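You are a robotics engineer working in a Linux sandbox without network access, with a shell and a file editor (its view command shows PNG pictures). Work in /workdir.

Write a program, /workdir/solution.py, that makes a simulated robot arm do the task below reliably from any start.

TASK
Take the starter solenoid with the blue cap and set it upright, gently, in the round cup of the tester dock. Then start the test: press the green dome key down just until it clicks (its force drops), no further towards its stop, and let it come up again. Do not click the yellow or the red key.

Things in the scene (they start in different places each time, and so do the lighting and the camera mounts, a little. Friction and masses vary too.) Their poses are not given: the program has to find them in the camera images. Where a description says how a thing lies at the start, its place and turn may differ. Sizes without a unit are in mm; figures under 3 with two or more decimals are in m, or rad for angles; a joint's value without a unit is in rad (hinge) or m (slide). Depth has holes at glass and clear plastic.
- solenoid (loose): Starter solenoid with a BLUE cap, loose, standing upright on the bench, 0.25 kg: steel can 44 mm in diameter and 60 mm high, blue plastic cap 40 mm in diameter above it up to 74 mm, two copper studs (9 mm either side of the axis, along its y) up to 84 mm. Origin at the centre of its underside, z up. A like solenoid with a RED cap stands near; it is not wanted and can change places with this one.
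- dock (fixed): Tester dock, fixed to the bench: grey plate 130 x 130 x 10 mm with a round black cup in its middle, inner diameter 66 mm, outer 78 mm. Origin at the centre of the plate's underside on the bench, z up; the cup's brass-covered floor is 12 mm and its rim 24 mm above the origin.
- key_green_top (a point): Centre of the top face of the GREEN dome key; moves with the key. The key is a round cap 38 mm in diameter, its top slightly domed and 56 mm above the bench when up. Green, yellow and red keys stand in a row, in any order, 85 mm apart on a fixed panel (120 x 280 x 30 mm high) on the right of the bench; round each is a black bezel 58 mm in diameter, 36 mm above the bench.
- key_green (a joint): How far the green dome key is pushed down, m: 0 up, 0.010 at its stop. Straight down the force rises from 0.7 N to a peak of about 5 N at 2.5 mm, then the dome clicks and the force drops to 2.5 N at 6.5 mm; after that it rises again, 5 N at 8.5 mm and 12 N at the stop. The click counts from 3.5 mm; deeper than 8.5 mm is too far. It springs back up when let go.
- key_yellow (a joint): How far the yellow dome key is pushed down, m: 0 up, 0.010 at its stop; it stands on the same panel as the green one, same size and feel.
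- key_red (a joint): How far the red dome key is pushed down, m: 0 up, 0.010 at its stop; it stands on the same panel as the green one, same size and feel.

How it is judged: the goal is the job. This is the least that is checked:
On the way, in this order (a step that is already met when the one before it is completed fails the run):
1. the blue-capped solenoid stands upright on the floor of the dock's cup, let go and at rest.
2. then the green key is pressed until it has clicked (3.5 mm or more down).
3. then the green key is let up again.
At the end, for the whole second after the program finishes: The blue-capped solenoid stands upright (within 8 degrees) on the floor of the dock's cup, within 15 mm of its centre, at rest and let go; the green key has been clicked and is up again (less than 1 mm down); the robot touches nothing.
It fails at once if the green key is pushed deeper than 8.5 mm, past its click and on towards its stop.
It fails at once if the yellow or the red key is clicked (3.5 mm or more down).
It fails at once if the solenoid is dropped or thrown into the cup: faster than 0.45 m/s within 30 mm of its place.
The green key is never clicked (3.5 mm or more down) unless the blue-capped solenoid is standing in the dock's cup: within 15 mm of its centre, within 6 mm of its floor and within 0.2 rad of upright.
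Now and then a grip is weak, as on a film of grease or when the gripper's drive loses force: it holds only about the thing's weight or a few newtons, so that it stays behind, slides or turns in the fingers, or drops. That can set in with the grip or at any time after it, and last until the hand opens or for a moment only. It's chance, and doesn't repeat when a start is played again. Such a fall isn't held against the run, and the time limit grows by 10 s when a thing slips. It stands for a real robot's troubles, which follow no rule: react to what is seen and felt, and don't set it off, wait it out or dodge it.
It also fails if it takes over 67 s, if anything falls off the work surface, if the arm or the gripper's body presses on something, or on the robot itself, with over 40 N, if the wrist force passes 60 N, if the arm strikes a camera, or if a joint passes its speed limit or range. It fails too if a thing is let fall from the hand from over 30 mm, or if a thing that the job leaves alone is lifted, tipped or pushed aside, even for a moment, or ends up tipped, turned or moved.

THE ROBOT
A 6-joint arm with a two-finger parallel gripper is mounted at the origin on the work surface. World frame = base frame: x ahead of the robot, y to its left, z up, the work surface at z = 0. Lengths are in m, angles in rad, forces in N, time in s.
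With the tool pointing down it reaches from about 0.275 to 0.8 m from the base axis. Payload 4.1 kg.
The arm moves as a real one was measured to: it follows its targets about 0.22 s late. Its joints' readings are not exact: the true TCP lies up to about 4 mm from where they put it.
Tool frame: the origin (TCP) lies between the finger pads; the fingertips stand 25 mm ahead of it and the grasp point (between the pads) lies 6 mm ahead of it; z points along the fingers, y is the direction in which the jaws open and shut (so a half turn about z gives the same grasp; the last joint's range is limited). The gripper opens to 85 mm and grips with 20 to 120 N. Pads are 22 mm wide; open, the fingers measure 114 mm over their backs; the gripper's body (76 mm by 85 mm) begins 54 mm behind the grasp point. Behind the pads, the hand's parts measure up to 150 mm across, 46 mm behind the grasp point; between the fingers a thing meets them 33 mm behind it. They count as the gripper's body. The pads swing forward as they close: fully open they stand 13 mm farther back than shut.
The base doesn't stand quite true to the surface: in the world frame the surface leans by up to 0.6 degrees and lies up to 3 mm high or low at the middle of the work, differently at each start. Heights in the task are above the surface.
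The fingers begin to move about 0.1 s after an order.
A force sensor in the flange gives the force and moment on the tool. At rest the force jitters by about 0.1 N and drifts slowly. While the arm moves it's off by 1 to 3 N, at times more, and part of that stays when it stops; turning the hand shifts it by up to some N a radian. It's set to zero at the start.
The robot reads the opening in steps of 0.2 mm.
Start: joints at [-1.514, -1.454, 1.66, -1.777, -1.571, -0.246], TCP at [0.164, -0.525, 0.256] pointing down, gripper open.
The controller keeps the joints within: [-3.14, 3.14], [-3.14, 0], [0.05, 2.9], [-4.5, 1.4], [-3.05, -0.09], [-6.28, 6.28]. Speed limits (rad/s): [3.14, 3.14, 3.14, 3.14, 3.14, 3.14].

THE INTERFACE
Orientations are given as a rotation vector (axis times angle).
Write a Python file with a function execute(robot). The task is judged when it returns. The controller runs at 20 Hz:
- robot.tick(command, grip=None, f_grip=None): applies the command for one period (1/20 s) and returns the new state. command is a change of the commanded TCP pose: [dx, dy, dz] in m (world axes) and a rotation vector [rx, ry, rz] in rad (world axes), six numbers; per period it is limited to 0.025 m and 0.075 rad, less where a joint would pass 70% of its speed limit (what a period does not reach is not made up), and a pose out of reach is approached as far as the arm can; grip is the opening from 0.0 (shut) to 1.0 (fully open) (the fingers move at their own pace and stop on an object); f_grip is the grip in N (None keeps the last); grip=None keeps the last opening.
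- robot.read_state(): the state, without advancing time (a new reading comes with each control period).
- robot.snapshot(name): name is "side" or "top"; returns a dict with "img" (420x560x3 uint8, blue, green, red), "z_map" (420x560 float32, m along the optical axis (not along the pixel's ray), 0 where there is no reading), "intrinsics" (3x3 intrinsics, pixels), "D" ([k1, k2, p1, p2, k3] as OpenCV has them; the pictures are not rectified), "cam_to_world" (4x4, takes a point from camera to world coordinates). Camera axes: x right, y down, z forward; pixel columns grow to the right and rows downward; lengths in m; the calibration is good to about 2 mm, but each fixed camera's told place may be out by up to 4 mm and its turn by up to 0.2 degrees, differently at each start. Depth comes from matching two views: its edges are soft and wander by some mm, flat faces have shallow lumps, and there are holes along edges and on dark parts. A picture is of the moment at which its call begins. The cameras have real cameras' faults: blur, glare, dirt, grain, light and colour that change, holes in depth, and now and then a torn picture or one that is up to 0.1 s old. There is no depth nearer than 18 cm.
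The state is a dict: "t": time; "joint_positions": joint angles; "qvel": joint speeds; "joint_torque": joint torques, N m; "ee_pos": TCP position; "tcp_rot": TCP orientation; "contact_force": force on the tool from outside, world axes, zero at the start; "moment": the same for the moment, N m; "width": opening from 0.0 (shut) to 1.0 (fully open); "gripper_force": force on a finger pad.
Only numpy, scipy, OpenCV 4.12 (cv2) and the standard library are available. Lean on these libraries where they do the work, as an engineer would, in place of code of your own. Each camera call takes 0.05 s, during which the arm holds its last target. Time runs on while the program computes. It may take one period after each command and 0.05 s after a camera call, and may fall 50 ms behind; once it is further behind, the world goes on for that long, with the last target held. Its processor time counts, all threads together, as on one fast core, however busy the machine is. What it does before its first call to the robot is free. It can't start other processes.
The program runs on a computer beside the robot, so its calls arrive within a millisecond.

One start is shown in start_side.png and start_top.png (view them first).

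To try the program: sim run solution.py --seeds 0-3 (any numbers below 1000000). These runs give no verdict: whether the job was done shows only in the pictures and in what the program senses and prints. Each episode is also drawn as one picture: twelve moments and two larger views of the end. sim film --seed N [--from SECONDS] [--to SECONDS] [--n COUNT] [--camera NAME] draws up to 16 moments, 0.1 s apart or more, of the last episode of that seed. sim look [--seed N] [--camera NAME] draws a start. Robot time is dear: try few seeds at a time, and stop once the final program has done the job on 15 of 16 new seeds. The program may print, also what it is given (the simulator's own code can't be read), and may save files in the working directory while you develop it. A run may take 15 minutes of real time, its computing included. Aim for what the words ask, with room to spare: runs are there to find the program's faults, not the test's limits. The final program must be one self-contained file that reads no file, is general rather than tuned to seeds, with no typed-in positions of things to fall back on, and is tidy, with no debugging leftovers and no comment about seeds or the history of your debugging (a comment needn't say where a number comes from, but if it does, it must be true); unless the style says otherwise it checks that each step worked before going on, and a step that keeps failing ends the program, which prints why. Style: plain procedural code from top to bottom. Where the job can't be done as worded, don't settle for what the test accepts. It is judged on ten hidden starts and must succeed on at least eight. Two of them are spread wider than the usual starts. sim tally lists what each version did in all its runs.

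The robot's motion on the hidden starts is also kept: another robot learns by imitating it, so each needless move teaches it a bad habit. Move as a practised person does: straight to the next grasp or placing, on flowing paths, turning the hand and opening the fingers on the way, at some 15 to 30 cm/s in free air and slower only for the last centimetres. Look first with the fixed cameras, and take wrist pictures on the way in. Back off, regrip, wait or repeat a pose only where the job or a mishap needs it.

View /workdir/start_side.png

View /workdir/start_top.png

```bash
cd /workdir; ls -la; sim --help; sim run --help; sim look --help; sim film --help; nproc; python3 -V
```

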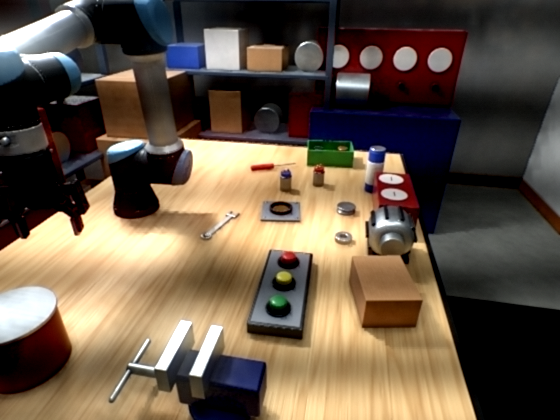

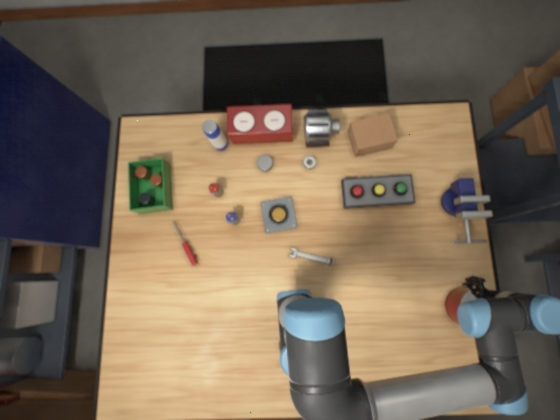

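```text
total 512
drwxr-xr-x  3 agent agent   4096 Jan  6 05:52 .
drwxr-xr-x 23 root  root    4096 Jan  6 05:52 ..
drwxr-xr-x  2 agent agent   4096 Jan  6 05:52 pics
-rw-r--r--  1 agent agent 276036 Jan  1  1970 start_side.png
-rw-r--r--  1 agent agent 233023 Jan  1  1970 start_top.png
usage: sim [-h] {run,look,film,tally} ...

positional arguments:
  {run,look,film,tally}

options:
  -h, --help            show this help message and exit
usage: sim run [-h] [--seeds SEEDS] [--film] program

positional arguments:
  program

options:
  -h, --help     show this help message and exit
  --seeds SEEDS
  --film
usage: sim look [-h] [--seed SEED] [--camera CAMERA]

options:
  -h, --help       show this help message and exit
  --seed SEED
  --camera CAMERA
usage: sim film [-h] [--seed SEED] [--from START] [--to STOP] [--n N]
                [--camera CAMERA]

options:
  -h, --help       show this help message and exit
  --seed SEED
  --from START
  --to STOP
  --n N
  --camera CAMERA
4
Python 3.13.15
```

```bash
cd /workdir; mkdir -p data; cat > grab.py <<'E'
import numpy as np, pickle, time, os
def execute(robot):
    s=robot.read_state(); print(s)
    out={'s':s}
    for n in ('top','side'):
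        out[n]=[robot.snapshot(n) for _ in range(3)]
    print(out['top'][0]['intrinsics'],out['top'][0]['D'],out['top'][0]['cam_to_world'],out['side'][0]['intrinsics'],out['side'][0]['D'],out['side'][0]['cam_to_world'])
    k=len(os.listdir('/workdir/data'))
    pickle.dump(out,open('/workdir/data/g%02d.pkl'%k,'wb'))
E
time sim run grab.py --seeds 0-0; ls data pics; sim tally
```

```text
seed 0: ran (1.6 s)
  peaks (forces smoothed over 0.04 s; joint_speed as a share of its limit): {'wrist_N': 0.02, 'joint_speed': 0.0}
  printed:
    {'t': 0.0, 'joint_positions': array([-1.5141  , -1.4535  ,  1.660008, -1.777296, -1.5708  , -0.246108]), 'qvel': array([ 0.00161976, -0.00050405, -0.00266188, -0.00128944, -0.00188485,
           -0.00032887]), 'joint_torque': array([-7.40273966e-02, -2.76316711e+01, -2.27018504e+01, -2.54356962e+00,
            9.10761703e-04,  7.31387406e-03]), 'ee_pos': array([ 0.16400973, -0.5249555 ,  0.25630186]), 'tcp_rot': array([-2.53107374e+00,  1.86097944e+00,  1.27801155e-05]), 'contact_force': array([0., 0., 0.]), 'moment': array([-5.66847797e-05, -7.97572960e-04,  4.82460178e-04]), 'gripper_force': 0.0, 'width': 1.0009484777517563}
    [[303.8175       0.         294.98166667]
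     [  0.         303.8175     212.74916667]
     [  0.           0.           1.        ]] [0. 0. 0. 0. 0.] [[-0.0241853  -0.97792037  0.20757367  0.25843541]
     [-0.99967844  0.0252405   0.00243614 -0.02405623]
     [-0.00762162 -0.207448   -0.97821635  1.1830603 ]
     [ 0.          0.          0.          1.        ]] [[372.89   0.   279.5 ]
     [  0.   372.89 209.5 ]
     [  0.     0.     1.  ]] [-0.05  0.06  0.    0.    0.  ] [[ 0.97899641  0.10131491 -0.17692178  0.70028082]
     [ 0.20356412 -0.43765956  0.87579436 -1.01605659]
     [ 0.01129952 -0.89341446 -0.44909122  0.57878002]
     [ 0.          0.          0.          1.        ]]
1 run
data:
g00.pkl

pics:
version 1, grab.py: 1 runs, on seeds 0; peak wrist force 0 N, highest fall 0 mm, largest shift of a thing to be left alone 0 mm
The program as it stands hasn't run.

real	0m9.174s
user	0m0.045s
sys	0m0.002s
```

```bash
cd /workdir; sed -i '/print(/d; s/s=robot.read_state();.*/s=robot.read_state()/' grab.py; sed -i 's/^    out={/    s=robot.read_state()\n    out={/' grab.py; cat grab.py; sim run grab.py --seeds 1-11 | grep -v peaks; ls data pics; sim look --seed 1; sim look --seed 1 --camera wrist
```

```text
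import numpy as np, pickle, time, os
def execute(robot):
    s=robot.read_state()
    out={'s':s}
    for n in ('top','side'):
        out[n]=[robot.snapshot(n) for _ in range(3)]
    k=len(os.listdir('/workdir/data'))
    pickle.dump(out,open('/workdir/data/g%02d.pkl'%k,'wb'))
seed 1: ran (1.6 s)
seed 2: ran (1.6 s)
seed 3: ran (1.6 s)
seed 4: ran (1.6 s)
seed 5: ran (1.6 s)
seed 6: ran (1.6 s)
seed 7: ran (1.6 s)
seed 8: ran (1.6 s)
seed 9: ran (1.6 s)
seed 10: ran (1.6 s)
seed 11: ran (1.6 s)
11 run
data:
g00.pkl
g01.pkl
g02.pkl
g03.pkl
g04.pkl
g05.pkl
g06.pkl
g07.pkl
g08.pkl
g09.pkl
g10.pkl
g11.pkl

pics:
picture: /workdir/pics/look_1.png
refused: cameras: side, top
```

```bash
cd /workdir; cat > v.py <<'E'
import pickle,numpy as np,cv2
T=[];S=[]
for k in range(12):
    d=pickle.load(open('data/g%02d.pkl'%k,'rb'))
    T.append(cv2.resize(d['top'][0]['img'][80:300,110:480],None,fx=1.6,fy=1.6,interpolation=cv2.INTER_CUBIC))
    S.append(cv2.resize(d['side'][0]['img'][130:370,150:460],None,fx=1.6,fy=1.6,interpolation=cv2.INTER_CUBIC))
    print(d['top'][0]['cam_to_world'][:3,3],d['side'][0]['cam_to_world'][:3,3], d['s']['ee_pos'])
cv2.imwrite('pics/T.png',np.vstack([np.hstack(T[i:i+3]) for i in range(0,12,3)]))
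cv2.imwrite('pics/S.png',np.vstack([np.hstack(S[i:i+4]) for i in range(0,12,4)]))
E
python3 v.py
```

View /workdir/pics/T.png

View /workdir/pics/S.png

```text
[ 0.25843541 -0.02405623  1.1830603 ] [ 0.70028082 -1.01605659  0.57878002] [ 0.16400973 -0.5249555   0.25630186]
[ 0.25417659 -0.01013362  1.20283522] [ 0.6740201  -0.99254992  0.57817309] [ 0.16401292 -0.52495927  0.25630766]
[ 0.25317259 -0.00699357  1.20492131] [ 0.70462282 -0.99795609  0.59455903] [ 0.16401012 -0.52496242  0.25630886]
[ 0.25095526 -0.01833155  1.21174519] [ 0.7190236  -1.02365486  0.61383491] [ 0.16400973 -0.5249555   0.25630186]
[0.2507538  0.00189325 1.20522217] [ 0.69433619 -0.99984011  0.61022262] [ 0.16401602 -0.52495354  0.25630186]
[ 0.25233466 -0.00541753  1.19365409] [ 0.68392872 -1.0065125   0.59079434] [ 0.16401012 -0.52496242  0.25630886]
[ 0.28869927 -0.02373786  1.19921935] [ 0.70538563 -1.01516673  0.59255698] [ 0.16400995 -0.52495944  0.25630766]
[0.27832505 0.00341346 1.19773525] [ 0.71749185 -1.00954459  0.61872884] [ 0.16400995 -0.52495944  0.25630766]
[ 0.2349386  -0.0256604   1.18669141] [ 0.67942893 -1.02305171  0.5950485 ] [ 0.16401012 -0.52496242  0.25630886]
[ 0.25937686 -0.0045015   1.20757446] [ 0.71773945 -0.99476726  0.60631696] [ 0.16401602 -0.52495354  0.25630186]
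[ 0.24550863 -0.01113154  1.20917437] [ 0.70380466 -1.01267021  0.62355354] [ 0.16401012 -0.52496242  0.25630886]
[ 0.2870737  -0.02013129  1.21582624] [ 0.72161529 -0.99803548  0.61562789] [ 0.16401001 -0.52496056  0.25630126]
```

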